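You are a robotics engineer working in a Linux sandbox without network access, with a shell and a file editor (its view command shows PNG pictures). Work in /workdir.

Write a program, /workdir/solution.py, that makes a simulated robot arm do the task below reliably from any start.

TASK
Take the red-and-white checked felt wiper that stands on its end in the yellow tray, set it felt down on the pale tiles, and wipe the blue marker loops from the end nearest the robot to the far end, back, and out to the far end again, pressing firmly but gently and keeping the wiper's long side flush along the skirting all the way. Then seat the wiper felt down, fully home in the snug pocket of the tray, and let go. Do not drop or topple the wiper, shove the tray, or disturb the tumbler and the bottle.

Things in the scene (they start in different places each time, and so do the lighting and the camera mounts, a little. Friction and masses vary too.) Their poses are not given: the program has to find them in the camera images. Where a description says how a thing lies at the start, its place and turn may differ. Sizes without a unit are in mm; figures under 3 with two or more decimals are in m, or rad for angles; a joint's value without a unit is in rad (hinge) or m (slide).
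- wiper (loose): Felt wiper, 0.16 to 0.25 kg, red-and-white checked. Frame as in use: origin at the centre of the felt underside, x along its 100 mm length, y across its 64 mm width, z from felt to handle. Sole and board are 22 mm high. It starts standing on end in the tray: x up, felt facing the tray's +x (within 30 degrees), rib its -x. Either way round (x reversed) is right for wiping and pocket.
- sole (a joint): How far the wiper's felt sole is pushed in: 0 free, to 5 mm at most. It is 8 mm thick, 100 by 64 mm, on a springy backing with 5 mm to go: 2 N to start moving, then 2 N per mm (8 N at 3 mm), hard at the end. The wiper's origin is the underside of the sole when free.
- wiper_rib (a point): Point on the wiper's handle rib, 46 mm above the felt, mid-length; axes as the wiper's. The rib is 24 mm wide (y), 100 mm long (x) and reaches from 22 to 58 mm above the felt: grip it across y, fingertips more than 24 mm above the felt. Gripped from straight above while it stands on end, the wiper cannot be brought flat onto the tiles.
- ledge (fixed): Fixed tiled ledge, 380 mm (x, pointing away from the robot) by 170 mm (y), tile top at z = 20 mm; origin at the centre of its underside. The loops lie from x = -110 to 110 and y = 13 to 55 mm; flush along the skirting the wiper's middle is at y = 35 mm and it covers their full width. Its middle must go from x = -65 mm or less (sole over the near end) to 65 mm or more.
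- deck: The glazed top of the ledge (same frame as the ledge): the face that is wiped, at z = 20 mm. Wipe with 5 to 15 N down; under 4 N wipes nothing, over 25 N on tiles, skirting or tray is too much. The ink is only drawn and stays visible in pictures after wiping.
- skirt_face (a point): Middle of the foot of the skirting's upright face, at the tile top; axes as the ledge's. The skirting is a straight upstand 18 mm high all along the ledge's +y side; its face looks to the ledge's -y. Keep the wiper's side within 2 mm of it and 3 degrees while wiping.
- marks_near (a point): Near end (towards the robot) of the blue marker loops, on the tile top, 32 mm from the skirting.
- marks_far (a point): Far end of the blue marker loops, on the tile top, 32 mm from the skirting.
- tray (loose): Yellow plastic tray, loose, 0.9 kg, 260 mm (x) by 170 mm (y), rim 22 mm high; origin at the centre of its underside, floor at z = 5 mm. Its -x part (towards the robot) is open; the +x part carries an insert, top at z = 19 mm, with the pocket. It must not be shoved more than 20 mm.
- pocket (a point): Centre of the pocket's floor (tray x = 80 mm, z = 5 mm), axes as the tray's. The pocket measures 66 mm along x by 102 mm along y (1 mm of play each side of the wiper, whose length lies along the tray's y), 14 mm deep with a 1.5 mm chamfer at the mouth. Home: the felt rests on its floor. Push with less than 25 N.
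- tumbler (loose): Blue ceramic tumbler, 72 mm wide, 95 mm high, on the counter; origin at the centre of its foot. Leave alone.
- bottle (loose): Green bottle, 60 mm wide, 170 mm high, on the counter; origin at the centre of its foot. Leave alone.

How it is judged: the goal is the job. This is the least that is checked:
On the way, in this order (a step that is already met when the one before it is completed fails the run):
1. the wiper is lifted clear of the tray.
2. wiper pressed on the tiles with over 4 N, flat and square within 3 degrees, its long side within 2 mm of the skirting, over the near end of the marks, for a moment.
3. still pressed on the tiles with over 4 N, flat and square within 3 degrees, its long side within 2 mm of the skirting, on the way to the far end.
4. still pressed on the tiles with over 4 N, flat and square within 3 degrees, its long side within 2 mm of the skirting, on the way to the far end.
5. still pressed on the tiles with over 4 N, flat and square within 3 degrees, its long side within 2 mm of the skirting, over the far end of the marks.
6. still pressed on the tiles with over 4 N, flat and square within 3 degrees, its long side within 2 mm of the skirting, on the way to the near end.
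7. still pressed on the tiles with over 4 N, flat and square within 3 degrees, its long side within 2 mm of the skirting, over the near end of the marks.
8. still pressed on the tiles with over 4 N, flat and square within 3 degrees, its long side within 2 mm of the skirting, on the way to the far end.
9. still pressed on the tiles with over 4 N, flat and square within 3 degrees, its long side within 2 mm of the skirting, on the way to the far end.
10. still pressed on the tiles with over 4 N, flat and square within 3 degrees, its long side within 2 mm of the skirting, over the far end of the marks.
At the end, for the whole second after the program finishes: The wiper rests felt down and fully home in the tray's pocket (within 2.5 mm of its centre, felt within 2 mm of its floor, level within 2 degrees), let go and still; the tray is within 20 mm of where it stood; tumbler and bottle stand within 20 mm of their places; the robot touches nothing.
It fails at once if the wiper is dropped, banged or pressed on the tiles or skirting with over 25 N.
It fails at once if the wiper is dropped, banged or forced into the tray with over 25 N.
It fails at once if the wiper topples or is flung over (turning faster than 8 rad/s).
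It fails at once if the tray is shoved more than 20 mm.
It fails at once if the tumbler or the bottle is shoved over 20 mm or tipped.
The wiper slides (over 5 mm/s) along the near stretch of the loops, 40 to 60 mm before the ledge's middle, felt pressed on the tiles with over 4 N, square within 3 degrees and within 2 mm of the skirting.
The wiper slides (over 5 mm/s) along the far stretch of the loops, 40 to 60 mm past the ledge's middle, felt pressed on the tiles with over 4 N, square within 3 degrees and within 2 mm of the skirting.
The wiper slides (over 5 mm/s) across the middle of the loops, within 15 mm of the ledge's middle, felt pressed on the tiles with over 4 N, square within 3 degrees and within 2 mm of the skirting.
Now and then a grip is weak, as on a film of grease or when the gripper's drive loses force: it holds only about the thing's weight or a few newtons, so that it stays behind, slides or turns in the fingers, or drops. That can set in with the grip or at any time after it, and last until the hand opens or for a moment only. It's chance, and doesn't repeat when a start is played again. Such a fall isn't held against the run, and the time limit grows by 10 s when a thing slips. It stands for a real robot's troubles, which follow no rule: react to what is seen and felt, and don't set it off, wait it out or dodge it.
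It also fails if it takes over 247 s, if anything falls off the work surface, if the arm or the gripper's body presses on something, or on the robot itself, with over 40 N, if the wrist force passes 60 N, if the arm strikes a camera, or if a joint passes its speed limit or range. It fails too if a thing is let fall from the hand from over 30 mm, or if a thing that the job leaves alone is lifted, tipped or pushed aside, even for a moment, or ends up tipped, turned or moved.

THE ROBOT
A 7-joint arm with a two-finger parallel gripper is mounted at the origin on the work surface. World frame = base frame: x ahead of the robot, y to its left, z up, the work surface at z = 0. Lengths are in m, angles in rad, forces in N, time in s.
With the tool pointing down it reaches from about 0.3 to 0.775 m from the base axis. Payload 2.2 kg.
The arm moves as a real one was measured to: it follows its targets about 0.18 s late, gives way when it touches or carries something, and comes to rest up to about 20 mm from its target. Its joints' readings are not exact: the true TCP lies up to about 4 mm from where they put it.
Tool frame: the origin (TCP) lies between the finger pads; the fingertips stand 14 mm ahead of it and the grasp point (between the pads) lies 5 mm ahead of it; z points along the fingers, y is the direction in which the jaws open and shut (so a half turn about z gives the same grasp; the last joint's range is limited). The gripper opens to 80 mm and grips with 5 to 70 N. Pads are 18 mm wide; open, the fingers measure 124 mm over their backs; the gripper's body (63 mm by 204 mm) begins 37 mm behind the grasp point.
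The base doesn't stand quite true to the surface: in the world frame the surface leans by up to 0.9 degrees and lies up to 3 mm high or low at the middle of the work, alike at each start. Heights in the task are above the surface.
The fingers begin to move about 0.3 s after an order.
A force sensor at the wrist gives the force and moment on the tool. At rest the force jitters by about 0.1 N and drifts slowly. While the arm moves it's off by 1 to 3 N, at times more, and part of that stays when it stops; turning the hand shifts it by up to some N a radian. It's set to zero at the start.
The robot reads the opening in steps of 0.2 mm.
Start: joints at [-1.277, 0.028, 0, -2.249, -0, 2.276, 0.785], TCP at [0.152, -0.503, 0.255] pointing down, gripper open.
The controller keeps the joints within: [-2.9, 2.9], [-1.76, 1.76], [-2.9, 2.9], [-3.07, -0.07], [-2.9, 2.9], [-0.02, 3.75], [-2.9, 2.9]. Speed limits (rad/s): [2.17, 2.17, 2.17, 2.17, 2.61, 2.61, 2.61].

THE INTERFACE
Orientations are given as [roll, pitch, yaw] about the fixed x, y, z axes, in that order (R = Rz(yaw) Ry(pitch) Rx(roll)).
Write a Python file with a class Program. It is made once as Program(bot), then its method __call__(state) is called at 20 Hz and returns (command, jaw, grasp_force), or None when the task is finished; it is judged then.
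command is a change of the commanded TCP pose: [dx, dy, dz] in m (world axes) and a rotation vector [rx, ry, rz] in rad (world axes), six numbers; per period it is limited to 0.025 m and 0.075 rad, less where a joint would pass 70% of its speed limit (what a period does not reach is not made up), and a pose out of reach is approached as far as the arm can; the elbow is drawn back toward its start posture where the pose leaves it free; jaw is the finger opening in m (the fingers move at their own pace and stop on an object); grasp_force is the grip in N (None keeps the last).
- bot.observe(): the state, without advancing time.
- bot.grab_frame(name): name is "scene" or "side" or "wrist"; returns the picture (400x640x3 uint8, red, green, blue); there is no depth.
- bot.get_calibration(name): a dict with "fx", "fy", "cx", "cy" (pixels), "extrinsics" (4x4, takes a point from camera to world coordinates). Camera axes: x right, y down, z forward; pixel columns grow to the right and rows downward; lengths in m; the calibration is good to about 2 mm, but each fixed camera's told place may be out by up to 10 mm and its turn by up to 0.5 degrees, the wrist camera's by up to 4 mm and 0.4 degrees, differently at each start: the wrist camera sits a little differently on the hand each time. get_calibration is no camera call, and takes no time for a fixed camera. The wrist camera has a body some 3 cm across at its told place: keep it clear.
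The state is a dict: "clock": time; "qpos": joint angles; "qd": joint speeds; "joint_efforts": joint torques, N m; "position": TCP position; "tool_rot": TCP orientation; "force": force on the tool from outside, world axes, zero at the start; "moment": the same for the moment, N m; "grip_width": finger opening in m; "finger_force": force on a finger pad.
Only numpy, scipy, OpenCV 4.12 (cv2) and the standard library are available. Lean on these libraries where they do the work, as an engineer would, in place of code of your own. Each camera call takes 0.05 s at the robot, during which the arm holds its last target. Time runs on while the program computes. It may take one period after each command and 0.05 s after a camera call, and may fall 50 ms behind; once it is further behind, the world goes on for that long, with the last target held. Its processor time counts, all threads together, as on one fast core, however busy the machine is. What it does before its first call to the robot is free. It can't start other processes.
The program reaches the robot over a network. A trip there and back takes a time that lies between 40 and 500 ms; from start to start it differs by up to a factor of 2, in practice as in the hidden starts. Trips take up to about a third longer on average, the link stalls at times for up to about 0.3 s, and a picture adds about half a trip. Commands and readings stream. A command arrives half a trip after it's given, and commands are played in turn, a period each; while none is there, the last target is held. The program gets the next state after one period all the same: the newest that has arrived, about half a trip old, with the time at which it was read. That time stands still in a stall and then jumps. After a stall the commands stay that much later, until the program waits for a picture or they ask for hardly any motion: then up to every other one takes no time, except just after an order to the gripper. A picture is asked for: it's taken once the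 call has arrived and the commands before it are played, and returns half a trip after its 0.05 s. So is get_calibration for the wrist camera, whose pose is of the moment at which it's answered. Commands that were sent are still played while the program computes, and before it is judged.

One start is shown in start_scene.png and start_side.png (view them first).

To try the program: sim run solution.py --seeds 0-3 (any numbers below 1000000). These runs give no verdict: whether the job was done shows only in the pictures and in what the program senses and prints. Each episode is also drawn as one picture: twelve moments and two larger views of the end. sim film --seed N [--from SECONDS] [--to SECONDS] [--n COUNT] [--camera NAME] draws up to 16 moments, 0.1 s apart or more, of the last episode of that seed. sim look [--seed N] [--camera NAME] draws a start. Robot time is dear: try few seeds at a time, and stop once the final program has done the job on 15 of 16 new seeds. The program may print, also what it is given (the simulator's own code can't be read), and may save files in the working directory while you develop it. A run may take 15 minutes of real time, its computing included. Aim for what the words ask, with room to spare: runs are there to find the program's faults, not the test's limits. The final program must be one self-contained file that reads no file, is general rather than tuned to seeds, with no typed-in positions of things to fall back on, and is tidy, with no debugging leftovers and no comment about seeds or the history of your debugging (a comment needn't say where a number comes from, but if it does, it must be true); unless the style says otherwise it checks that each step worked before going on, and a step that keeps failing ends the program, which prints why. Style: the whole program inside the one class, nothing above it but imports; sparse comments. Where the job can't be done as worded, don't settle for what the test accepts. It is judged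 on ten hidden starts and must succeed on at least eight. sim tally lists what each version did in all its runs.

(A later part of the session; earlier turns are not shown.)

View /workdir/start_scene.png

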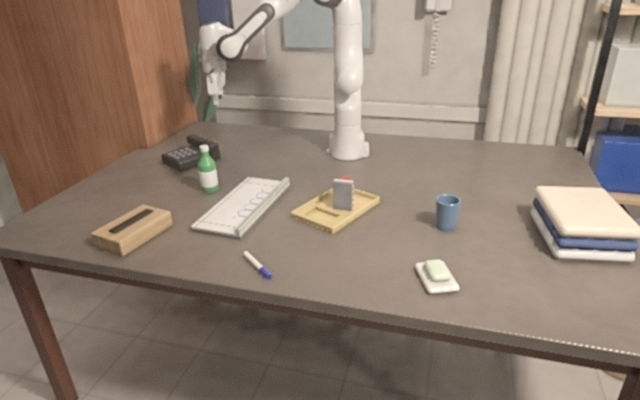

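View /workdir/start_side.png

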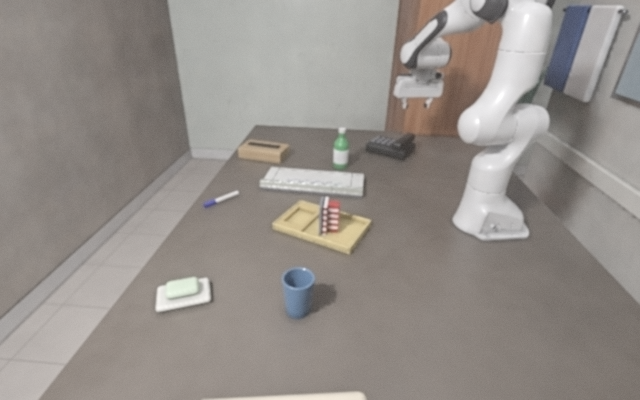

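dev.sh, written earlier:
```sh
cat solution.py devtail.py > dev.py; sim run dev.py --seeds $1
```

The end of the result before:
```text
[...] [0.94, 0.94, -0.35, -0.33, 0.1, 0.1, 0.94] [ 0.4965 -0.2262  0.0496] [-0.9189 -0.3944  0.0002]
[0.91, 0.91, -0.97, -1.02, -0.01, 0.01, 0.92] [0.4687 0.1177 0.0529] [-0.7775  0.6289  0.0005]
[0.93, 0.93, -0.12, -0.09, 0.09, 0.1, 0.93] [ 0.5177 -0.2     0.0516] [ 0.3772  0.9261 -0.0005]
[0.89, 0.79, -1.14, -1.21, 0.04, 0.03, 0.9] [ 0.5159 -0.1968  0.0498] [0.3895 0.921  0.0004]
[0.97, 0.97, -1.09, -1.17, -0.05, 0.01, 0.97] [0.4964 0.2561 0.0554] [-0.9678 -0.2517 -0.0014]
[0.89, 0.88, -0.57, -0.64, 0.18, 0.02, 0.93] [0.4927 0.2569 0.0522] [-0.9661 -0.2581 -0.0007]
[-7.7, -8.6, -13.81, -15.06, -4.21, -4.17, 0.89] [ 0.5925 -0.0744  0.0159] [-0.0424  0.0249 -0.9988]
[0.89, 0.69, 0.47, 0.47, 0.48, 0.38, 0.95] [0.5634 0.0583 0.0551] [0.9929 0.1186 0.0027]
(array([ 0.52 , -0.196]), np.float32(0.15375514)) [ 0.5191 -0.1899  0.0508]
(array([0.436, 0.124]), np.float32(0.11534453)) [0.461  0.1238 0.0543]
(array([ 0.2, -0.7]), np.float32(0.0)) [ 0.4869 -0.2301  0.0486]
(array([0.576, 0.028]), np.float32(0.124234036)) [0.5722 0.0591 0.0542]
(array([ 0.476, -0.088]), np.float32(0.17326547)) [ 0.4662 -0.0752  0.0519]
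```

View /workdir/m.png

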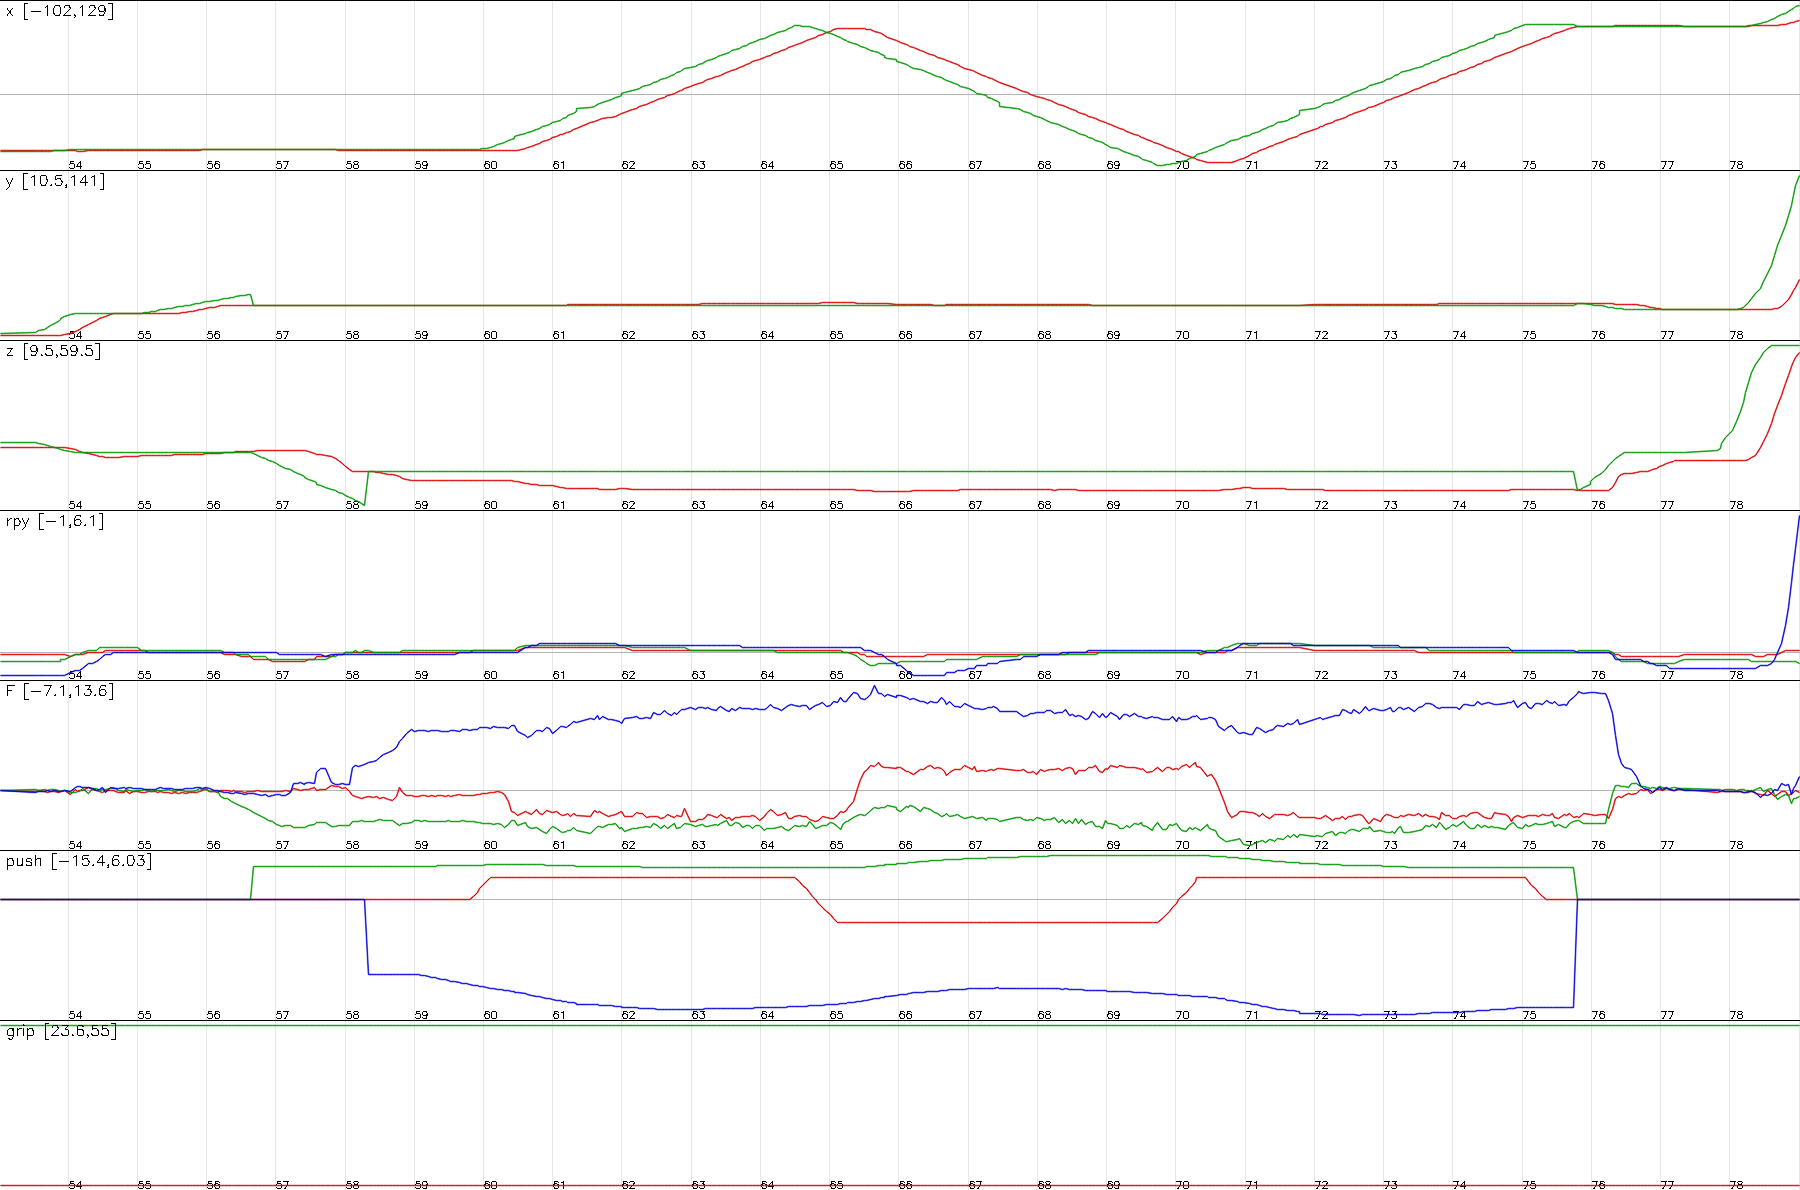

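```bash
cd /workdir; python3 - <<'E'
exec(open('ed.py').read())
rep("return T, 1 - (self.wiper_misfit(crops, T, 1) ** 2).sum() / (red + 50)","return T, (red - (self.wiper_misfit(crops, T, 1) ** 2).sum()) / (red + 5)")
between("    def find_wiper","    def take_off_end",'''    def find_wiper(self):
        for point in (self.tool[:3, 3], (self.tray[:3, 3] + self.ledge[:3, 3]) / 2):
            yield from self.travel(self.down((*self.ref[:2, 3], max(self.ref[2, 3], .23)), self.angles(self.ref)[5]),
                                   self.overhead(point, .44))
            view = yield from self.look()
            spot = self.red_spot(view)
            if spot is not None:
                self.wiper = self.search_wiper((yield from self.look_across(self.unproject(view, spot, .05))))
                if self.wiper is not None:
                    return
        raise self.Failure('the wiper cannot be found')

''')
rep("""        if self.ref[2, 3] < .2:
            yield from self.travel(self.down((*self.ref[:2, 3], .23), self.angles(self.ref)[5]))
""","")
rep("self.PRESS, self.LEAN_ON, 0, 0, None","self.PRESS + 2, self.LEAN_ON, 0, 0, None")
rep("drag * along + aside * across - down * normal","drag * along + aside * across - (down + .4 * drag) * normal")
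rep("10, 4.5, .08, .04","10, 5, .08, .04")
save()
E
sh dev.sh 4-9
```

```text
seed 4: ran (90.77 s, 1.18 s of it while the program computed)
  peaks (forces smoothed over 0.04 s; joint_speed as a share of its limit): {'wrist_N': 10.98, 'joint_speed': 0.38}
  printed:
    log 410321
    13.2   tile_edges [549.2, 114.8, -0.7, 0.2, 0.0, -9.4] 1.00
    13.2   pocket_edges [563.8, -189.3, -4.7, 0.3, -0.3, 13.7] 0.98
    13.2  fit pic 5 score 0.94 moved [-0.  -0.4  0.1] [-0.7  0.1 -0. ]
    13.2 take_off_end
    13.2  plan 8.0 ([180.0, -45.0, 180.0], [471.9, 137.7, 19.4, 0.2, 0.0, -9.4]) rib bearing -87 [ 0.504 -0.227  0.05 ] [array([0.536, 0.488]), array([ 0.552, -0.412])]
    19.4  fit pic 6 score 0.94 moved [ 1.9  0.8 -1. ] [-0.6 -0.  -0. ]
    24.6  fit pic 7 score 0.98 moved [-2.4 -0.5  0.2] [ 0.  -0.1  0.2]
    26.6  fit pic 8 score 0.98 moved [-0.1 -0.  -0.1] [0.  0.2 0.1]
    30.8 put_down
    32.2  fit pic 9 score 0.99 moved [-0.4  0.1 -1.6] [-0.1 -0.7  0.1]
    37.3  fit pic 10 score 0.99 moved [-0.4  0.  -0.8] [-0.   0.9  0. ]
    39.5 take_flat
    42.5  fit pic 11 score 0.99 moved [ 1.2 -0.1 -0.5] [ 0.1 -0.   0.2]
    49.0  fit pic 12 score 0.99 moved [ 0.3  0.  -0.6] [ 0.1 -0.5  0. ]
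    51.1  fit pic 13 score 0.99 moved [-0.1  0.  -0.1] [ 0.1  0.2 -0. ]
    51.1 wipe
    74.8  fit pic 14 score 0.99 moved [ 0.1  0.  -0.1] [-0.  -0.2 -0. ]
    74.8 seat
    78.9  fit pic 15 score 0.98 moved [-0.2 -0.1  1.1] [-0.1 -0.3 -0. ]
    78.9   pocket_edges [565.5, -191.7, -4.7, 0.3, -0.3, 13.8] 1.00
    85.5  insert from [-0.3 -0.2 19.  -0.3  0.3 -0.2] to [-0.2  0.1  1.1  0.5 -0.9  0.1]
    89.2  fit pic 16 score 0.98 moved [ 0.1 -0.4  2. ] [ 0.2  0.7 -0.2]
    89.2   pocket_edges [564.3, -192.0, -3.9, 0.3, -0.3, 13.7] 1.00
    Done: wiped, and the wiper is home in its pocket.
seed 5: ran (100.59 s, 1.36 s of it while the program computed)
  peaks (forces smoothed over 0.04 s; joint_speed as a share of its limit): {'wrist_N': 12.5, 'joint_speed': 0.68}
  printed:
    log 381958
    11.8   tile_edges [481.6, -243.0, -5.2, 0.3, 0.0, -5.0] 1.00
    11.8   pocket_edges [516.7, 252.5, 0.3, 0.2, -0.6, 18.8] 0.99
    11.8  fit pic 5 score 0.93 moved [ 0.1  0.  -0.1] [ 0.1 -0.1  0.1]
    11.8 take_off_end
    11.8  plan 15.2 ([180.0, -54.0, 180.0], [402.8, -226.2, 14.9, 0.3, 0.0, -5.0]) rib bearing -11 [0.523 0.263 0.055] [array([0.58, 0.48]), array([ 0.476, -0.432])]
    22.9  fit pic 6 score 0.97 moved [ 0.6  0.4 -0.1] [-1.  -0.  -0.1]
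    30.9  fit pic 7 score 0.97 moved [-3.4  0.4  1.4] [ 0.1  0.3 -0.1]
    32.7  fit pic 8 score 0.97 moved [-0.   0.1  0. ] [ 0.1  0.1 -0.1]
    37.2 put_down
    39.0  fit pic 9 score 0.99 moved [-0.3  0.3 -1.4] [ 0.2 -0.7 -0.2]
    44.0  fit pic 10 score 0.99 moved [-0.8 -0.  -1. ] [ 0.1  0.3 -0.1]
    46.1 take_flat
    52.2  fit pic 11 score 0.99 moved [-0.1 -0.2 -0.7] [ 0.1 -0.  -0.2]
    59.6  fit pic 12 score 0.98 moved [ 0.3  0.  -0.4] [-0.  -0.5 -0.1]
    61.5  fit pic 13 score 0.98 moved [-0.2 -0.   0.2] [-0.1  0.5 -0. ]
    61.5 wipe
    85.0  fit pic 14 score 0.98 moved [-0.   0.2  0.6] [ 0.1  0.4 -0.1]
    85.0 seat
    90.0  fit pic 15 score 0.99 moved [0.2 0.1 0.2] [ 0.2 -0.1  0. ]
    90.0   pocket_edges [517.7, 252.3, 0.7, 0.2, -0.6, 19.0] 1.00
    95.5  insert from [ 0.2 -0.  18.6  1.1 -1.7 -1.4] to [ 0.1  1.1 -0.7 -0.1  0.5 -0.1]
    99.1  fit pic 16 score 0.98 moved [0.4 0.2 1.9] [ 0.  -0.   0.1]
    99.1   pocket_edges [516.7, 251.8, 0.8, 0.2, -0.6, 19.0] 1.00
    Done: wiped, and the wiper is home in its pocket.
seed 6: ran (91.7 s, 1.11 s of it while the program computed)
  peaks (forces smoothed over 0.04 s; joint_speed as a share of its limit): {'wrist_N': 12.27, 'joint_speed': 0.37}
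  printed:
    log 389120
    13.3   tile_edges [457.5, 255.9, 0.9, 0.2, 0.0, -2.8] 1.00
    13.3   pocket_edges [555.7, -214.1, -4.1, 0.6, -0.4, 8.7] 0.99
    13.3  fit pic 5 score 0.94 moved [0.2 0.5 0.1] [ 0.6  0.2 -0. ]
    13.3 take_off_end
    13.3  plan 8.0 ([180.0, -45.0, 180.0], [378.1, 269.8, 21.0, 0.2, 0.0, -2.8]) rib bearing -90 [ 0.516 -0.243  0.051] [array([0.552, 0.5  ]), array([ 0.376, -0.28 ])]
    19.4  fit pic 6 score 0.93 moved [ 1.4  0.5 -0.2] [ 0. -0. -0.]
    27.5  fit pic 7 score 0.98 moved [-1.  -0.2  0.3] [0.2 0.2 0. ]
    29.3  fit pic 8 score 0.98 moved [-0.1 -0.   0. ] [ 0.1  0.4 -0. ]
    33.6 put_down
    35.0  fit pic 9 score 0.99 moved [-0.5  0.2 -2.1] [ 0.1 -0.3 -0. ]
    39.8  fit pic 10 score 0.99 moved [-0.3  0.  -0.3] [ 0.   0.6 -0. ]
    42.0 take_flat
    44.9  fit pic 11 score 0.99 moved [ 1.6 -1.  -0.6] [ 0.  -0.   0.2]
    50.2  fit pic 12 score 0.99 moved [-0.2  0.  -1.4] [ 0.1 -0.2  0.1]
    52.1  fit pic 13 score 0.99 moved [-0.1 -0.   0.1] [ 0.   0.1 -0. ]
    52.1 wipe
    75.5  fit pic 14 score 0.99 moved [-0.2  0.  -0.1] [ 0.1  0.3 -0. ]
    75.5 seat
    80.5  fit pic 15 score 0.99 moved [ 0.  -0.1  0.5] [-0.1 -0.3 -0.1]
    80.5   pocket_edges [556.2, -215.7, -4.1, 0.6, -0.4, 8.6] 1.00
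    86.8  insert from [-0.4 -0.2 19.1 -0.3  0.6 -0.2] to [ 0.   0.2 -0.   0.8 -0.1 -0.1]
    90.2  fit pic 16 score 0.99 moved [ 0.3 -0.2  2. ] [-0.   0.2 -0.1]
    90.2   pocket_edges [555.2, -216.0, -3.6, 0.6, -0.4, 8.6] 1.00
    Done: wiped, and the wiper is home in its pocket.
seed 7: ran (92.72 s, 1.14 s of it while the program computed)
  peaks (forces smoothed over 0.04 s; joint_speed as a share of its limit): {'wrist_N': 11.85, 'joint_speed': 0.5}
  printed:
    log 378036
    11.7   tile_edges [549.7, -151.8, -2.7, 0.1, -0.0, -5.9] 1.00
    11.7   pocket_edges [558.4, 311.1, 1.5, -0.2, -0.4, 22.2] 0.86
    11.7  fit pic 5 score 0.93 moved [-0.  -0.  -0.1] [-0.  -0.  -0.1]
    11.7 take_off_end
    11.7  plan 12.4 ([180.0, -45.0, 180.0], [471.2, -133.6, 17.4, 0.1, -0.0, -5.9]) rib bearing -20 [0.556 0.297 0.056] [array([0.512, 0.464]), array([ 0.52 , -0.436])]
    20.9  fit pic 6 score 0.97 moved [-0.3 -0.8 -3. ] [-0.5 -0.  -0.1]
    28.7  fit pic 7 score 0.99 moved [-0.1 -0.2  2.1] [-0.   1.4 -0. ]
    30.4  fit pic 8 score 0.99 moved [ 0.1 -0.   0.1] [-0.   0.1  0. ]
    34.9 put_down
    36.0  fit pic 9 score 0.99 moved [ 0.1 -0.1 -1.6] [-0.1 -2.  -0. ]
    40.7  fit pic 10 score 0.99 moved [-0.2  0.1  0.3] [0.  0.5 0. ]
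    42.9 take_flat
    46.1  fit pic 11 score 0.99 moved [ 0.3  0.8 -0.8] [0.1 0.  0.5]
    51.4  fit pic 12 score 0.99 moved [-0.4  0.1 -0.3] [ 0.3 -0.5  0.2]
    53.1  fit pic 13 score 0.99 moved [0.2 0.1 0. ] [ 0.1 -0.3  0. ]
    53.1 wipe
    76.7  fit pic 14 score 0.99 moved [-0.2  0.2  0.3] [ 0.1 -0.   0.1]
    76.7 seat
    81.4  fit pic 15 score 0.99 moved [-0.1 -0.2  0.2] [-0.1  0.1 -0.1]
    81.4   pocket_edges [561.1, 310.8, 1.5, -0.2, -0.4, 22.3] 1.00
    87.8  insert from [-0.1  0.3 18.5  0.9  1.2 -0.4] to [ 0.5 -1.3 -0.4 -0.9  0.2 -0.4]
    91.2  fit pic 16 score 0.98 moved [-0.   0.3  2.1] [ 0.5  0.  -0. ]
    91.2   pocket_edges [560.4, 310.5, 1.7, -0.2, -0.4, 22.3] 1.00
    Done: wiped, and the wiper is home in its pocket.
seed 8: ran (99.96 s, 1.13 s of it while the program computed)
  peaks (forces smoothed over 0.04 s; joint_speed as a share of its limit): {'wrist_N': 11.15, 'joint_speed': 0.38}
  printed:
    log 393527
    15.5   tile_edges [524.8, 246.5, 1.4, 0.2, -0.0, 6.5] 1.00
    15.5   pocket_edges [466.6, -266.9, -4.5, -0.0, -0.1, -19.5] 0.91
    15.5  fit pic 5 score 0.93 moved [ 1.  -0.4 -0.1] [-0.2 -0.1  0. ]
    15.5 take_off_end
    15.5  plan 9.7 ([180.0, -45.0, 180.0], [444.2, 247.3, 21.4, 0.2, -0.0, 6.5]) rib bearing 153 [ 0.419 -0.232  0.052] [array([0.372, 0.404]), array([ 0.428, -0.572])]
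    20.5  fit pic 6 score 0.98 moved [ 0.  -0.5 -2.7] [ 0.1 -0.   0.2]
    27.4  fit pic 7 score 0.99 moved [-0.9  0.   0.5] [ 0.1 -0.5  0.2]
    29.4  fit pic 8 score 0.99 moved [0.3 0.1 0.4] [ 0.  -0.6  0.1]
    36.1 put_down
    37.9  fit pic 9 score 0.99 moved [-0.7 -0.3 -1.3] [-0.   0.6 -0.1]
    43.1  fit pic 10 score 0.99 moved [-0.2  0.  -0.7] [ 0.1  0.1 -0. ]
    45.3 take_flat
    48.5  fit pic 11 score 0.98 moved [ 1.4 -0.1 -1. ] [0.1 0.  0. ]
    55.0  fit pic 12 score 0.99 moved [-0.2 -0.1 -1.7] [0.1 0.1 0.1]
    57.4  fit pic 13 score 0.99 moved [0.  0.1 0.1] [ 0.1 -0.   0.1]
    57.4 wipe
    81.9  fit pic 14 score 0.99 moved [-0.   0.   0.1] [ 0.1 -0.2 -0.1]
    81.9 seat
    87.6  fit pic 15 score 0.98 moved [ 0.3 -0.   0.9] [ 0.  -1.  -0.1]
    87.6   pocket_edges [465.9, -266.7, -4.5, -0.0, -0.1, -19.3] 1.00
    94.5  insert from [-0.1 -0.4 18.8 -0.8  0.1  0.5] to [ 0.3  0.  -1.4  1.3  0.4  0.2]
    98.4  fit pic 16 score 0.98 moved [0.5 0.  1.8] [ 0.5  0.5 -0.1]
    98.4   pocket_edges [465.3, -266.5, -5.6, -0.0, -0.1, -19.5] 0.95
    Done: wiped, and the wiper is home in its pocket.
seed 9: ran (100.6 s, 1.08 s of it while the program computed)
  peaks (forces smoothed over 0.04 s; joint_speed as a share of its limit): {'wrist_N': 11.59, 'joint_speed': 0.44}
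  printed:
    log 400979
    12.6   tile_edges [509.5, -177.0, -3.2, 0.2, -0.1, 6.4] 1.00
    12.6   pocket_edges [553.5, 189.2, 1.0, 0.2, -0.8, 11.9] 0.94
    12.6  fit pic 5 score 0.90 moved [-0.3 -0.4  0.1] [ 0.   0.  -0.2]
    12.6 take_off_end
    12.6  plan 12.7 ([180.0, -45.0, 180.0], [428.9, -176.1, 16.7, 0.2, -0.1, 6.4]) rib bearing -38 [0.531 0.177 0.055] [array([0.576, 0.464]), array([ 0.568, -0.456])]
    20.9  fit pic 6 score 0.98 moved [-0.4 -1.   0.9] [ 2.4 -0.  -0.1]
    27.7  fit pic 7 score 0.99 moved [ 0.2 -0.5  0.7] [-0.1  1.7  0.2]
    30.2  fit pic 8 score 0.99 moved [ 0.  -0.1 -0. ] [-0.1 -0.2  0. ]
    34.8 put_down
    36.3  fit pic 9 score 0.99 moved [ 0.6  0.3 -1. ] [ 0.  -2.1  0.1]
    41.4  fit pic 10 score 0.99 moved [-0.3 -0.1 -1. ] [-0.1  0.2  0.1]
    43.7 take_flat
    49.7  fit pic 11 score 0.99 moved [-0.4  0.1 -1.3] [ 0.  -0.1  0.3]
    56.7  fit pic 12 score 0.99 moved [-0.3  0.2 -0.3] [ 0.1 -0.2  0. ]
    58.8  fit pic 13 score 0.99 moved [ 0.   0.  -0.1] [ 0.  -0.2 -0. ]
    58.8 wipe
    84.1  fit pic 14 score 0.99 moved [-0.2  0.1 -0. ] [ 0.1  0.4 -0. ]
    84.1 seat
    89.0  fit pic 15 score 0.99 moved [0.6 0.  0.5] [ 0.1 -0.7  0. ]
    89.0   pocket_edges [551.2, 188.0, 0.9, 0.2, -0.8, 11.9] 1.00
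    95.4  insert from [ 0.2 -0.8 19.  -0.7 -2.2  0.3] to [-0.5  0.9 -1.3 -0.2 -2.3 -0.5]
    99.0  fit pic 16 score 0.98 moved [ 0.8 -0.   2.5] [ 0.2 -0.6  0.1]
    99.0   pocket_edges [550.9, 187.9, 0.0, 0.3, -0.8, 11.9] 1.00
    Done: wiped, and the wiper is home in its pocket.
seed 4 drawn, picture: /workdir/pics/film_18_4.png
seed 5 drawn, picture: /workdir/pics/film_18_5.png
seed 6 drawn, picture: /workdir/pics/film_18_6.png
seed 7 drawn, picture: /workdir/pics/film_18_7.png
seed 8 drawn, picture: /workdir/pics/film_18_8.png
seed 9 drawn, picture: /workdir/pics/film_18_9.png
6 run
```

```bash
cd /workdir; sim film --seed 6 --from 13 --to 34 --n 12 --camera side; cat > an.py <<'E'
from rv import *
rows=[]
for n in ('381958','378036'):
  r=run(n);L=[l for l in r['log'] if 11<l['clock']<40];t=np.array([l['clock'] for l in L]);q=np.array([l['qpos'] for l in L])
  e=np.array([V.gap(L[max(i-11,0)]['ref'],l['tool']) for i,l in enumerate(L)])*1e3
  rows+=[('q',t,q.T),('e',t,e[:,:3].T),('er',t,e[:,3:].T),('sv',t,[[np.linalg.svd(V.kinematics(x)[1])[1][-1] for x in q]])]
  print(q.min(0),q.max(0))
plot(rows)
for f in glob.glob('d/r*.pk'):
  r=pickle.load(open(f,'rb'));V.obstacles=r['obs'];c=[(V.clearance(l['qpos']+V.READING_OFFSET),l['clock']) for l in r['log'][::4]];print(f,np.round(min(c),3))
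E
python3 an.py
```

View /workdir/m.png

View /workdir/pics/film_18_6.png

```text
picture: /workdir/pics/part_0_6.png
[-0.3952  0.1034 -0.6763 -2.5601 -2.2735  1.4595 -2.5382] [ 0.9994  0.6808  0.5559 -1.673   0.1707  3.2672  1.3416]
[-0.2774  0.2316 -0.4463 -2.4364 -2.3101  1.5996 -2.4048] [ 0.8708  0.7513  0.2972 -1.6657  0.0743  3.096   1.3831]
d/r400979.pk [ 0.045 26.583]
d/r371676.pk [ 0.027 46.867]
d/r378036.pk [ 0.047 28.85 ]
d/r391463.pk [ 0.007 34.55 ]
d/r410321.pk [ 0.044 21.967]
d/r381958.pk [ 0.045 47.433]
d/r401038.pk [ 0.038 63.075]
d/r393527.pk [ 0.02  74.483]
d/r389120.pk [ 0.044 26.9  ]
d/r386485.pk [ 0.045 39.6  ]
```

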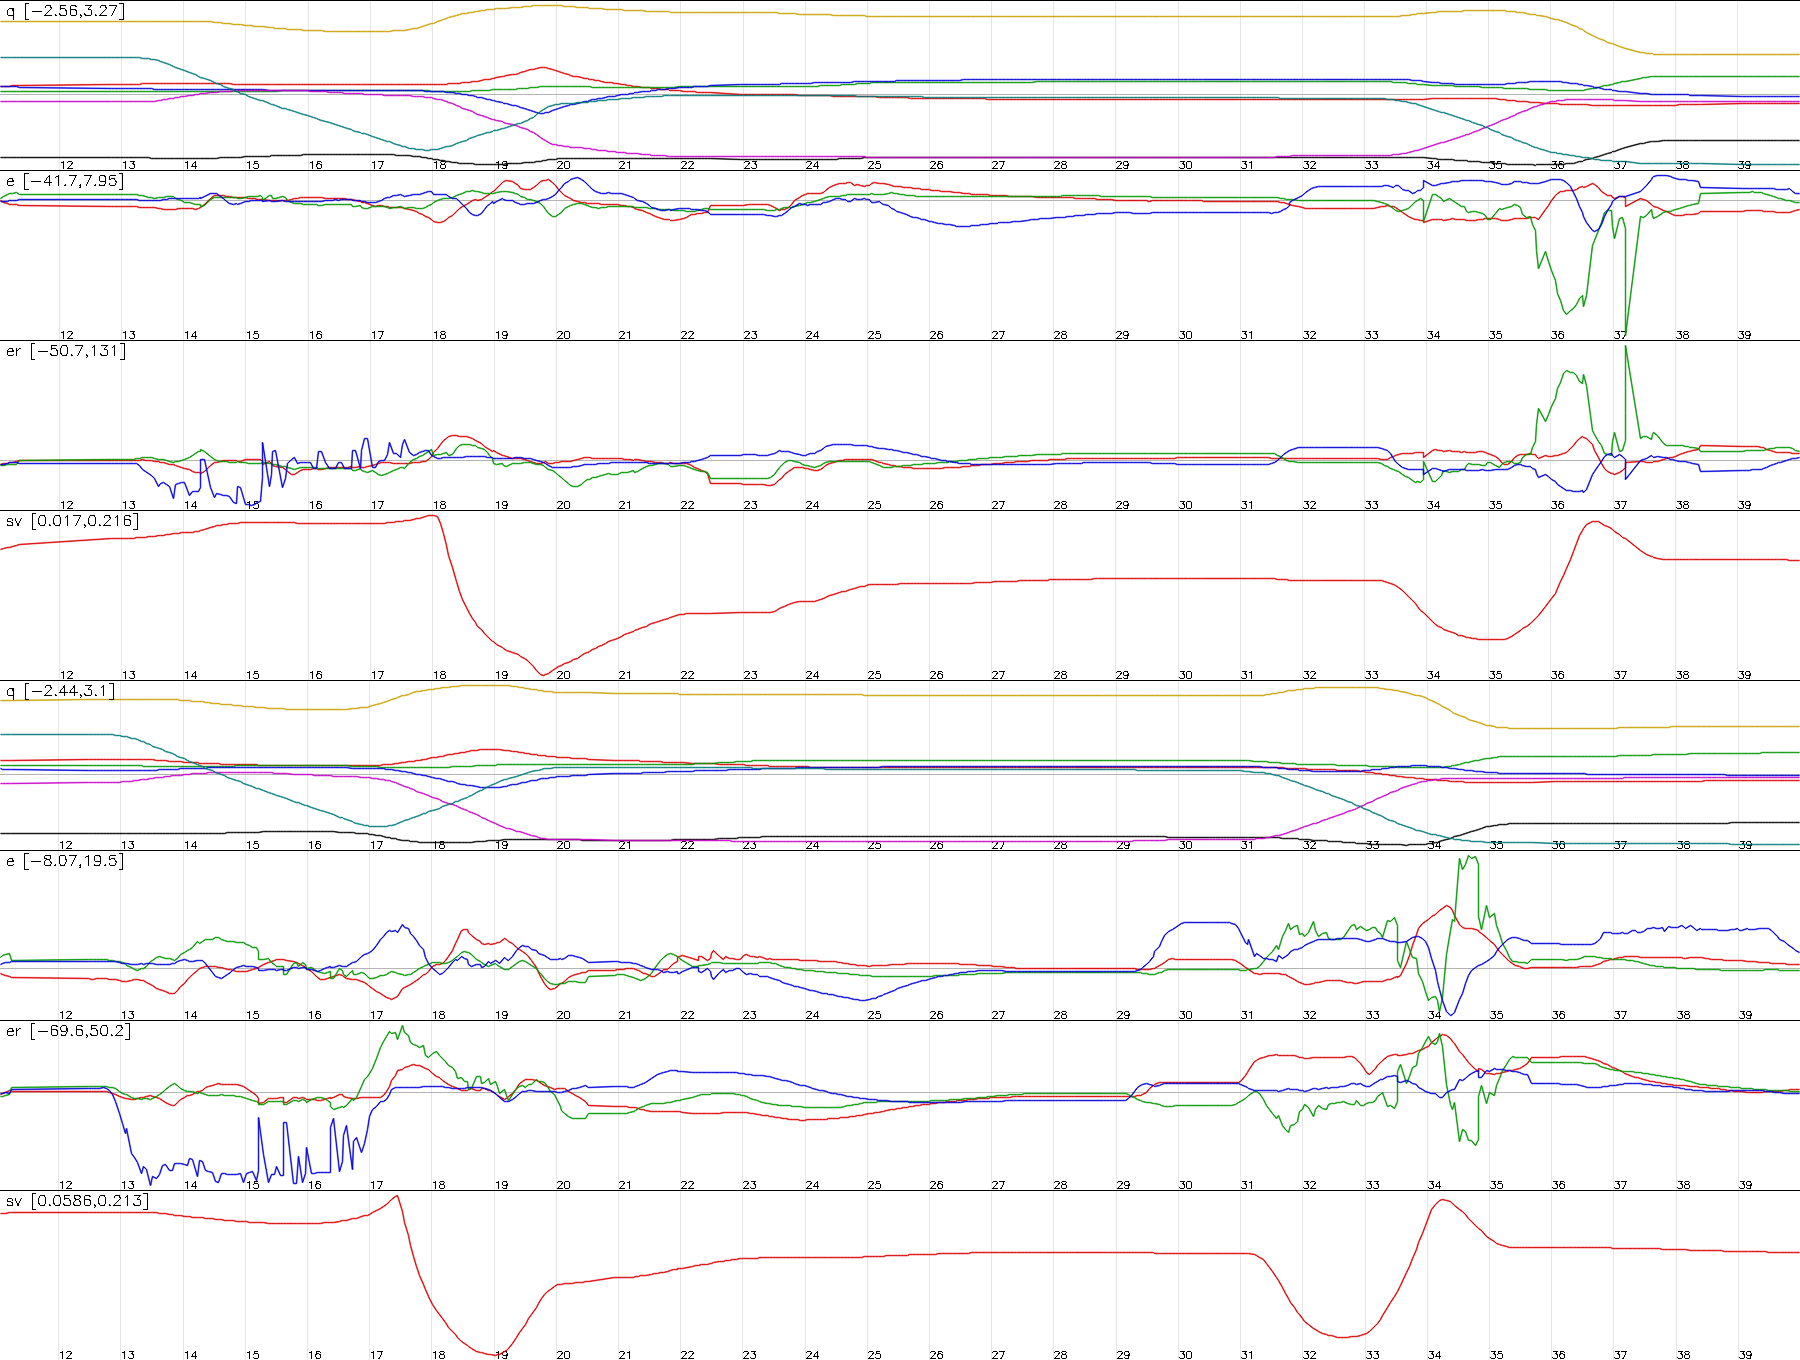

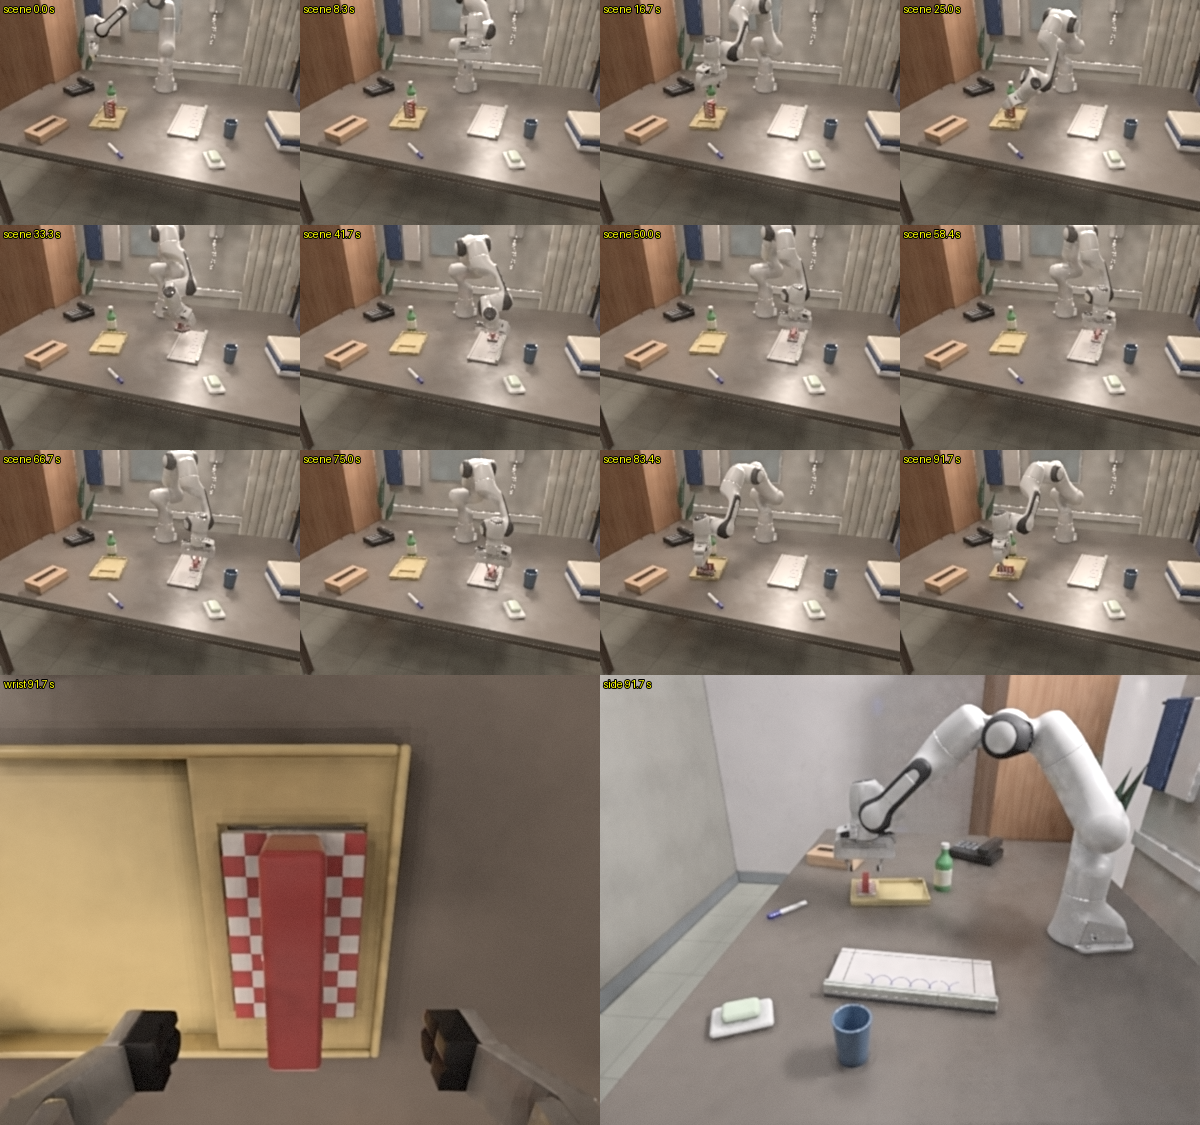

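```bash
cd /workdir; python3 - <<'E'
exec(open('ed.py').read())
between("    def assess","        hand = np.array",'''    def assess(self, poses):
        """Cost of a route from here: its time, plus penalties for nearing joint limits, singularities and things."""
        _, times, joints = self.route(poses)
        margins = np.minimum(joints - self.LOWER, self.UPPER - joints).min(1)
        states = [self.kinematics(q) for q in joints]
        miss = np.linalg.norm(states[-1][0][:3, 3] - poses[-1][:3, 3])
        agility = np.linalg.svd(np.array([J for _, J, _ in states]), compute_uv=False).min()
        if margins.min() < min(.15, margins[0] - .05) or miss > .005 or agility < .02:
            return np.inf
        room = [self.clearance(T, frames) for T, _, frames in states]
        if min(room) < min(.003, room[0] - .002):
            return np.inf
        return times.sum() + 30 * max(.35 - margins.min(), 0) + 500 * max(.03 - min(room), 0) + \\
            500 * max(.05 - agility, 0)

    def clearance(self, T, joints):
        """Room between the hand and forearm, as balls, and the counter, the tumbler and the bottle."""
''')
rep("""        view = yield from self.look()
        guess, spread""","""        view = yield from self.look()
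        if np.linalg.norm(self.gap(self.ref, self.tool) * [1, 1, 1, .2, .2, .2]) > .025:
            raise self.Setback('the arm did not reach its place before the rib')
        guess, spread""")
rep("""        yield from self.move(self.raised(self.ref, .01), .02)
""","""        yield from self.move(self.raised(self.ref, .011), .02)
        yield from self.settle(.004)
""")
save()
E
sh dev.sh 5,10,11,12,13,14 2>&1 | grep -v "score 0.9[5-9]\|score 1.00"
```

```text
seed 5: ran (110.17 s, 2.1 s of it while the program computed)
  peaks (forces smoothed over 0.04 s; joint_speed as a share of its limit): {'wrist_N': 11.13, 'joint_speed': 0.37}
  printed:
    log 381958
    11.7   tile_edges [481.8, -243.2, -5.1, 0.3, 0.0, -5.0] 1.00
    11.7   pocket_edges [516.6, 252.5, 0.4, 0.1, -0.6, 18.8] 0.98
    11.7  fit pic 5 score 0.93 moved [-0.1 -0.1 -0.1] [-0.1 -0.1  0.1]
    11.7 take_off_end
    11.7  plan inf False rib bearing -11 [0.522 0.263 0.055] [array([0.58, 0.48]), array([ 0.476, -0.432])]
    11.7 turn
    21.4  fit pic 7 score 0.91 moved [ 1.1 -0.  -1.3] [ 0.  -0.2  0. ]
    23.7  fit pic 8 score 0.91 moved [-0.2 -0.   0.7] [-0.   1.6  0. ]
    26.0 put_down
    26.9  fit pic 9 score 0.94 moved [ 0.1  0.2 -2. ] [ 0.  -2.3  0. ]
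    29.8  fit pic 10 score 0.93 moved [ 2.7 -0.1 -4.3] [ 0.  -3.8  0. ]
    34.3 take_off_end
    34.3  plan 9.1 ([180.0, 45.0, 0.0], [403.0, -226.4, 15.0, 0.3, 0.0, -5.0]) rib bearing 57 [0.49  0.299 0.058] [array([0.58, 0.48]), array([ 0.476, -0.432])]
    50.4 put_down
    59.1 take_flat
    70.2 wipe
    93.8 seat
    98.9   pocket_edges [517.1, 252.3, 1.2, 0.1, -0.6, 18.8] 0.86
    105.4  insert from [-0.2 -0.1 18.8 -1.   1.4 -2.2] to [ 0.8  0.2 -1.3  1.  -0.8 -1.9]
    108.6  fit pic 21 score 0.91 moved [-0.1  0.1  1.5] [-0.   0.4  0.1]
    108.6   pocket_edges [516.7, 252.0, 1.2, 0.1, -0.6, 18.8] 1.00
    Done: wiped, and the wiper is home in its pocket.
seed 10: ran (92.87 s, 1.2 s of it while the program computed)
  peaks (forces smoothed over 0.04 s; joint_speed as a share of its limit): {'wrist_N': 12.48, 'joint_speed': 0.52}
  printed:
    log 400179
    13.9   tile_edges [547.7, 199.7, 0.9, 0.2, 0.0, -8.0] 1.00
    13.9   pocket_edges [518.2, -261.5, -3.9, 0.0, -0.5, 6.6] 0.69
    13.9  fit pic 5 score 0.92 moved [ 0.6  0.8 -0.2] [ 1.  -0.  -0.1]
    13.9 take_off_end
    13.9  plan 8.8 ([180.0, 45.0, 0.0], [469.9, 220.6, 21.0, 0.2, 0.0, -8.0]) rib bearing 28 [ 0.508 -0.273  0.052] [array([0.896, 0.004]), array([ 0.528, -0.416])]
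    19.2  fit pic 6 score 0.90 moved [-1.   3.3  3.1] [ 3.8 -0.1 -0. ]
    32.1 put_down
    40.8 take_flat
    53.0 wipe
    76.4 seat
    81.4   pocket_edges [518.2, -262.3, -4.4, 0.0, -0.5, 6.4] 0.96
    88.0  insert from [-0.2 -0.2 19.1 -1.   0.5  0.2] to [ 0.4  0.1 -0.8  1.2  0.8  0.2]
    91.3   pocket_edges [517.6, -261.8, -4.4, 0.0, -0.5, 6.4] 1.00
    Done: wiped, and the wiper is home in its pocket.
seed 11: ran (94.69 s, 1.37 s of it while the program computed)
  peaks (forces smoothed over 0.04 s; joint_speed as a share of its limit): {'wrist_N': 11.18, 'joint_speed': 0.37}
  printed:
    log 409147
    12.9   tile_edges [520.5, 93.0, -1.6, 0.2, -0.0, -10.8] 1.00
    12.9   pocket_edges [559.5, -211.1, -5.5, 0.1, -0.1, 0.1] 0.98
    12.9  fit pic 5 score 0.93 moved [ 0.2  0.4 -0.1] [0.7 0.  0.1]
    12.9 take_off_end
    12.9  plan 10.1 ([180.0, 45.0, 0.0], [443.7, 117.7, 18.4, 0.2, -0.0, -10.8]) rib bearing 133 [ 0.494 -0.2    0.05 ] [array([0.464, 0.428]), array([ 0.488, -0.436])]
    19.8  fit pic 6 score 0.88 moved [-0.5 -2.3 -2.3] [-0.4 -0.1  0.1]
    33.8 put_down
    42.5 take_flat
    53.9 wipe
    78.6 seat
    83.1   pocket_edges [560.8, -209.6, -5.5, 0.1, -0.1, 0.2] 1.00
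    89.6  insert from [-0.3 -0.3 19.  -0.7  0.3  0.1] to [0.2 0.1 0.8 0.9 1.3 0.3]
    93.2   pocket_edges [559.6, -209.0, -4.3, 0.2, -0.1, 0.2] 1.00
    Done: wiped, and the wiper is home in its pocket.
seed 12: ran (92.91 s, 1.55 s of it while the program computed)
  peaks (forces smoothed over 0.04 s; joint_speed as a share of its limit): {'wrist_N': 10.84, 'joint_speed': 0.5}
  printed:
    log 400619
    12.8   tile_edges [479.1, -289.0, -4.8, 0.2, -0.1, -7.3] 1.00
    12.8   pocket_edges [440.3, 320.8, 0.8, 0.6, -0.5, 12.5] 0.95
    12.8 take_off_end
    12.8  plan 12.3 ([180.0, 45.0, 0.0], [401.0, -269.0, 15.1, 0.2, -0.1, -7.3]) rib bearing 24 [0.435 0.314 0.055] [array([0.352, 0.548]), array([ 0.576, -0.472])]
    31.8 put_down
    40.9 take_flat
    52.7 wipe
    76.2 seat
    82.2  fit pic 15 score 0.88 moved [0.3 0.1 0.5] [-0.   0.1 -0. ]
    82.2  fit pic 15 score 0.88 moved [0.3 0.1 0.5] [-0.   0.1 -0. ]
    82.2  fit pic 15 score 0.75 moved [-7.2 -0.4 -1.9] [0.3 0.3 0.5]
    82.2  fit pic 15 score 0.85 moved [-6.2  0.  -1.8] [-0.1  3.7  0.1]
    82.2   pocket_edges [440.9, 320.1, 0.8, 0.6, -0.5, 12.5] 1.00
    88.2  insert from [ 0.4 -0.2 19.4 -0.1  0.6 -0.2] to [-0.3  1.  -0.9 -0.1 -1.7 -0.3]
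    91.4   pocket_edges [440.3, 319.6, 1.2, 0.6, -0.5, 12.5] 1.00
    Done: wiped, and the wiper is home in its pocket.
seed 13: stopped at 30.93 s: the arm or the gripper's body pressed on something with over 40 N (gripper body/arm wrist3 on wiper_c0) (30.93 s, 1.82 s of it while the program computed)
  peaks (forces smoothed over 0.04 s; joint_speed as a share of its limit): {'wrist_N': 35.4, 'joint_speed': 0.19}
  printed:
    log 395789
    11.2   tile_edges [478.8, -256.9, -5.0, 0.2, -0.1, -5.5] 1.00
    11.2   pocket_edges [516.4, 219.8, 0.5, 0.2, -0.6, 2.2] 0.98
    11.2  fit pic 5 score 0.93 moved [ 0.5 -0.1 -0.2] [-0.2 -0.1  0.1]
    11.2 take_off_end
    11.2  plan 38.7 ([180.0, -54.0, 180.0], [398.7, -254.3, 14.8, 0.1, -0.2, 46.0]) rib bearing -10 [0.509 0.241 0.056] [array([0.468, 0.5  ]), array([ 0.432, -0.436])]
    11.2 turn
    20.9  fit pic 7 score 0.86 moved [0.3 0.1 2.4] [0.  5.3 0. ]
    20.9  fit pic 7 score 0.86 moved [-0.4 -0.1  3.7] [0.1 3.4 0. ]
    20.9  fit pic 7 score 0.86 moved [-2.8  0.1  1. ] [ 0.  -0.9  0. ]
    20.9  fit pic 7 score 0.86 moved [0.3 0.1 2.4] [0.  5.3 0. ]
    23.7  fit pic 8 score 0.87 moved [ 0.7  0.  -1.2] [ 0.  -1.2  0. ]
    23.7  fit pic 8 score 0.91 moved [5.2 0.3 1.5] [-0.   2.1 -0. ]
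    23.7  fit pic 8 score 0.87 moved [ 0.7  0.  -1.2] [ 0.  -1.2  0. ]
    23.7  fit pic 8 score 0.87 moved [ 1.2  0.  -2. ] [-0.  -1.6 -0. ]
    24 s: the wiper has slipped in the fingers
    23.7 back_off
    23.7 put_down
    24.7  fit pic 9 score 0.92 moved [-0.6  0.1  1.3] [ 0.   1.8 -0. ]
    26.8  fit pic 10 score 0.91 moved [ 1.6 -0.  -0.4] [-0.  -1.2 -0. ]
seed 14: ran (119.19 s, 2.08 s of it while the program computed)
  peaks (forces smoothed over 0.04 s; joint_speed as a share of its limit): {'wrist_N': 10.65, 'joint_speed': 0.44}
  printed:
    log 384687
    11.4   tile_edges [553.2, -284.6, -4.1, 0.2, -0.1, 8.2] 1.00
    11.4   pocket_edges [623.8, 56.6, 1.5, 1.2, -0.1, -21.8] 0.83
    11.4 take_off_end
    11.4  plan 17.8 ([180.0, -54.0, 180.0], [474.7, -301.1, 15.7, 0.1, -0.3, 59.8]) rib bearing -63 [0.582 0.055 0.056] [array([0.508, 0.448]), array([ 0.572, -0.432])]
    38.8 put_down
    50.5 take_flat
    65.9 wipe
    93.4 seat
    97.4   pocket_edges [619.8, 56.4, 1.6, 1.2, -0.1, -21.9] 1.00
    103.0  insert from [ 0.8 -0.5 19.  -1.9 -0.8  0.3] to [-0.1  1.5  8.3  2.2  0.9  0.5]
    105.1   pocket_edges [619.4, 56.3, 1.6, 1.2, -0.1, -22.0] 1.00
    114.4  insert from [-1.3 -0.2 18.9  1.   1.  -1.7] to [ 1.3 -0.1 -2.3  0.4 -0.7  1.4]
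    117.7   pocket_edges [619.9, 56.1, 0.9, 1.2, -0.1, -22.0] 1.00
    Done: wiped, and the wiper is home in its pocket.
seed 5 drawn, picture: /workdir/pics/film_24_5.png
seed 10 drawn, picture: /workdir/pics/film_24_10.png
seed 11 drawn, picture: /workdir/pics/film_24_11.png
seed 12 drawn, picture: /workdir/pics/film_24_12.png
seed 13 drawn, picture: /workdir/pics/film_24_13.png
seed 14 drawn, picture: /workdir/pics/film_24_14.png
6 run
```

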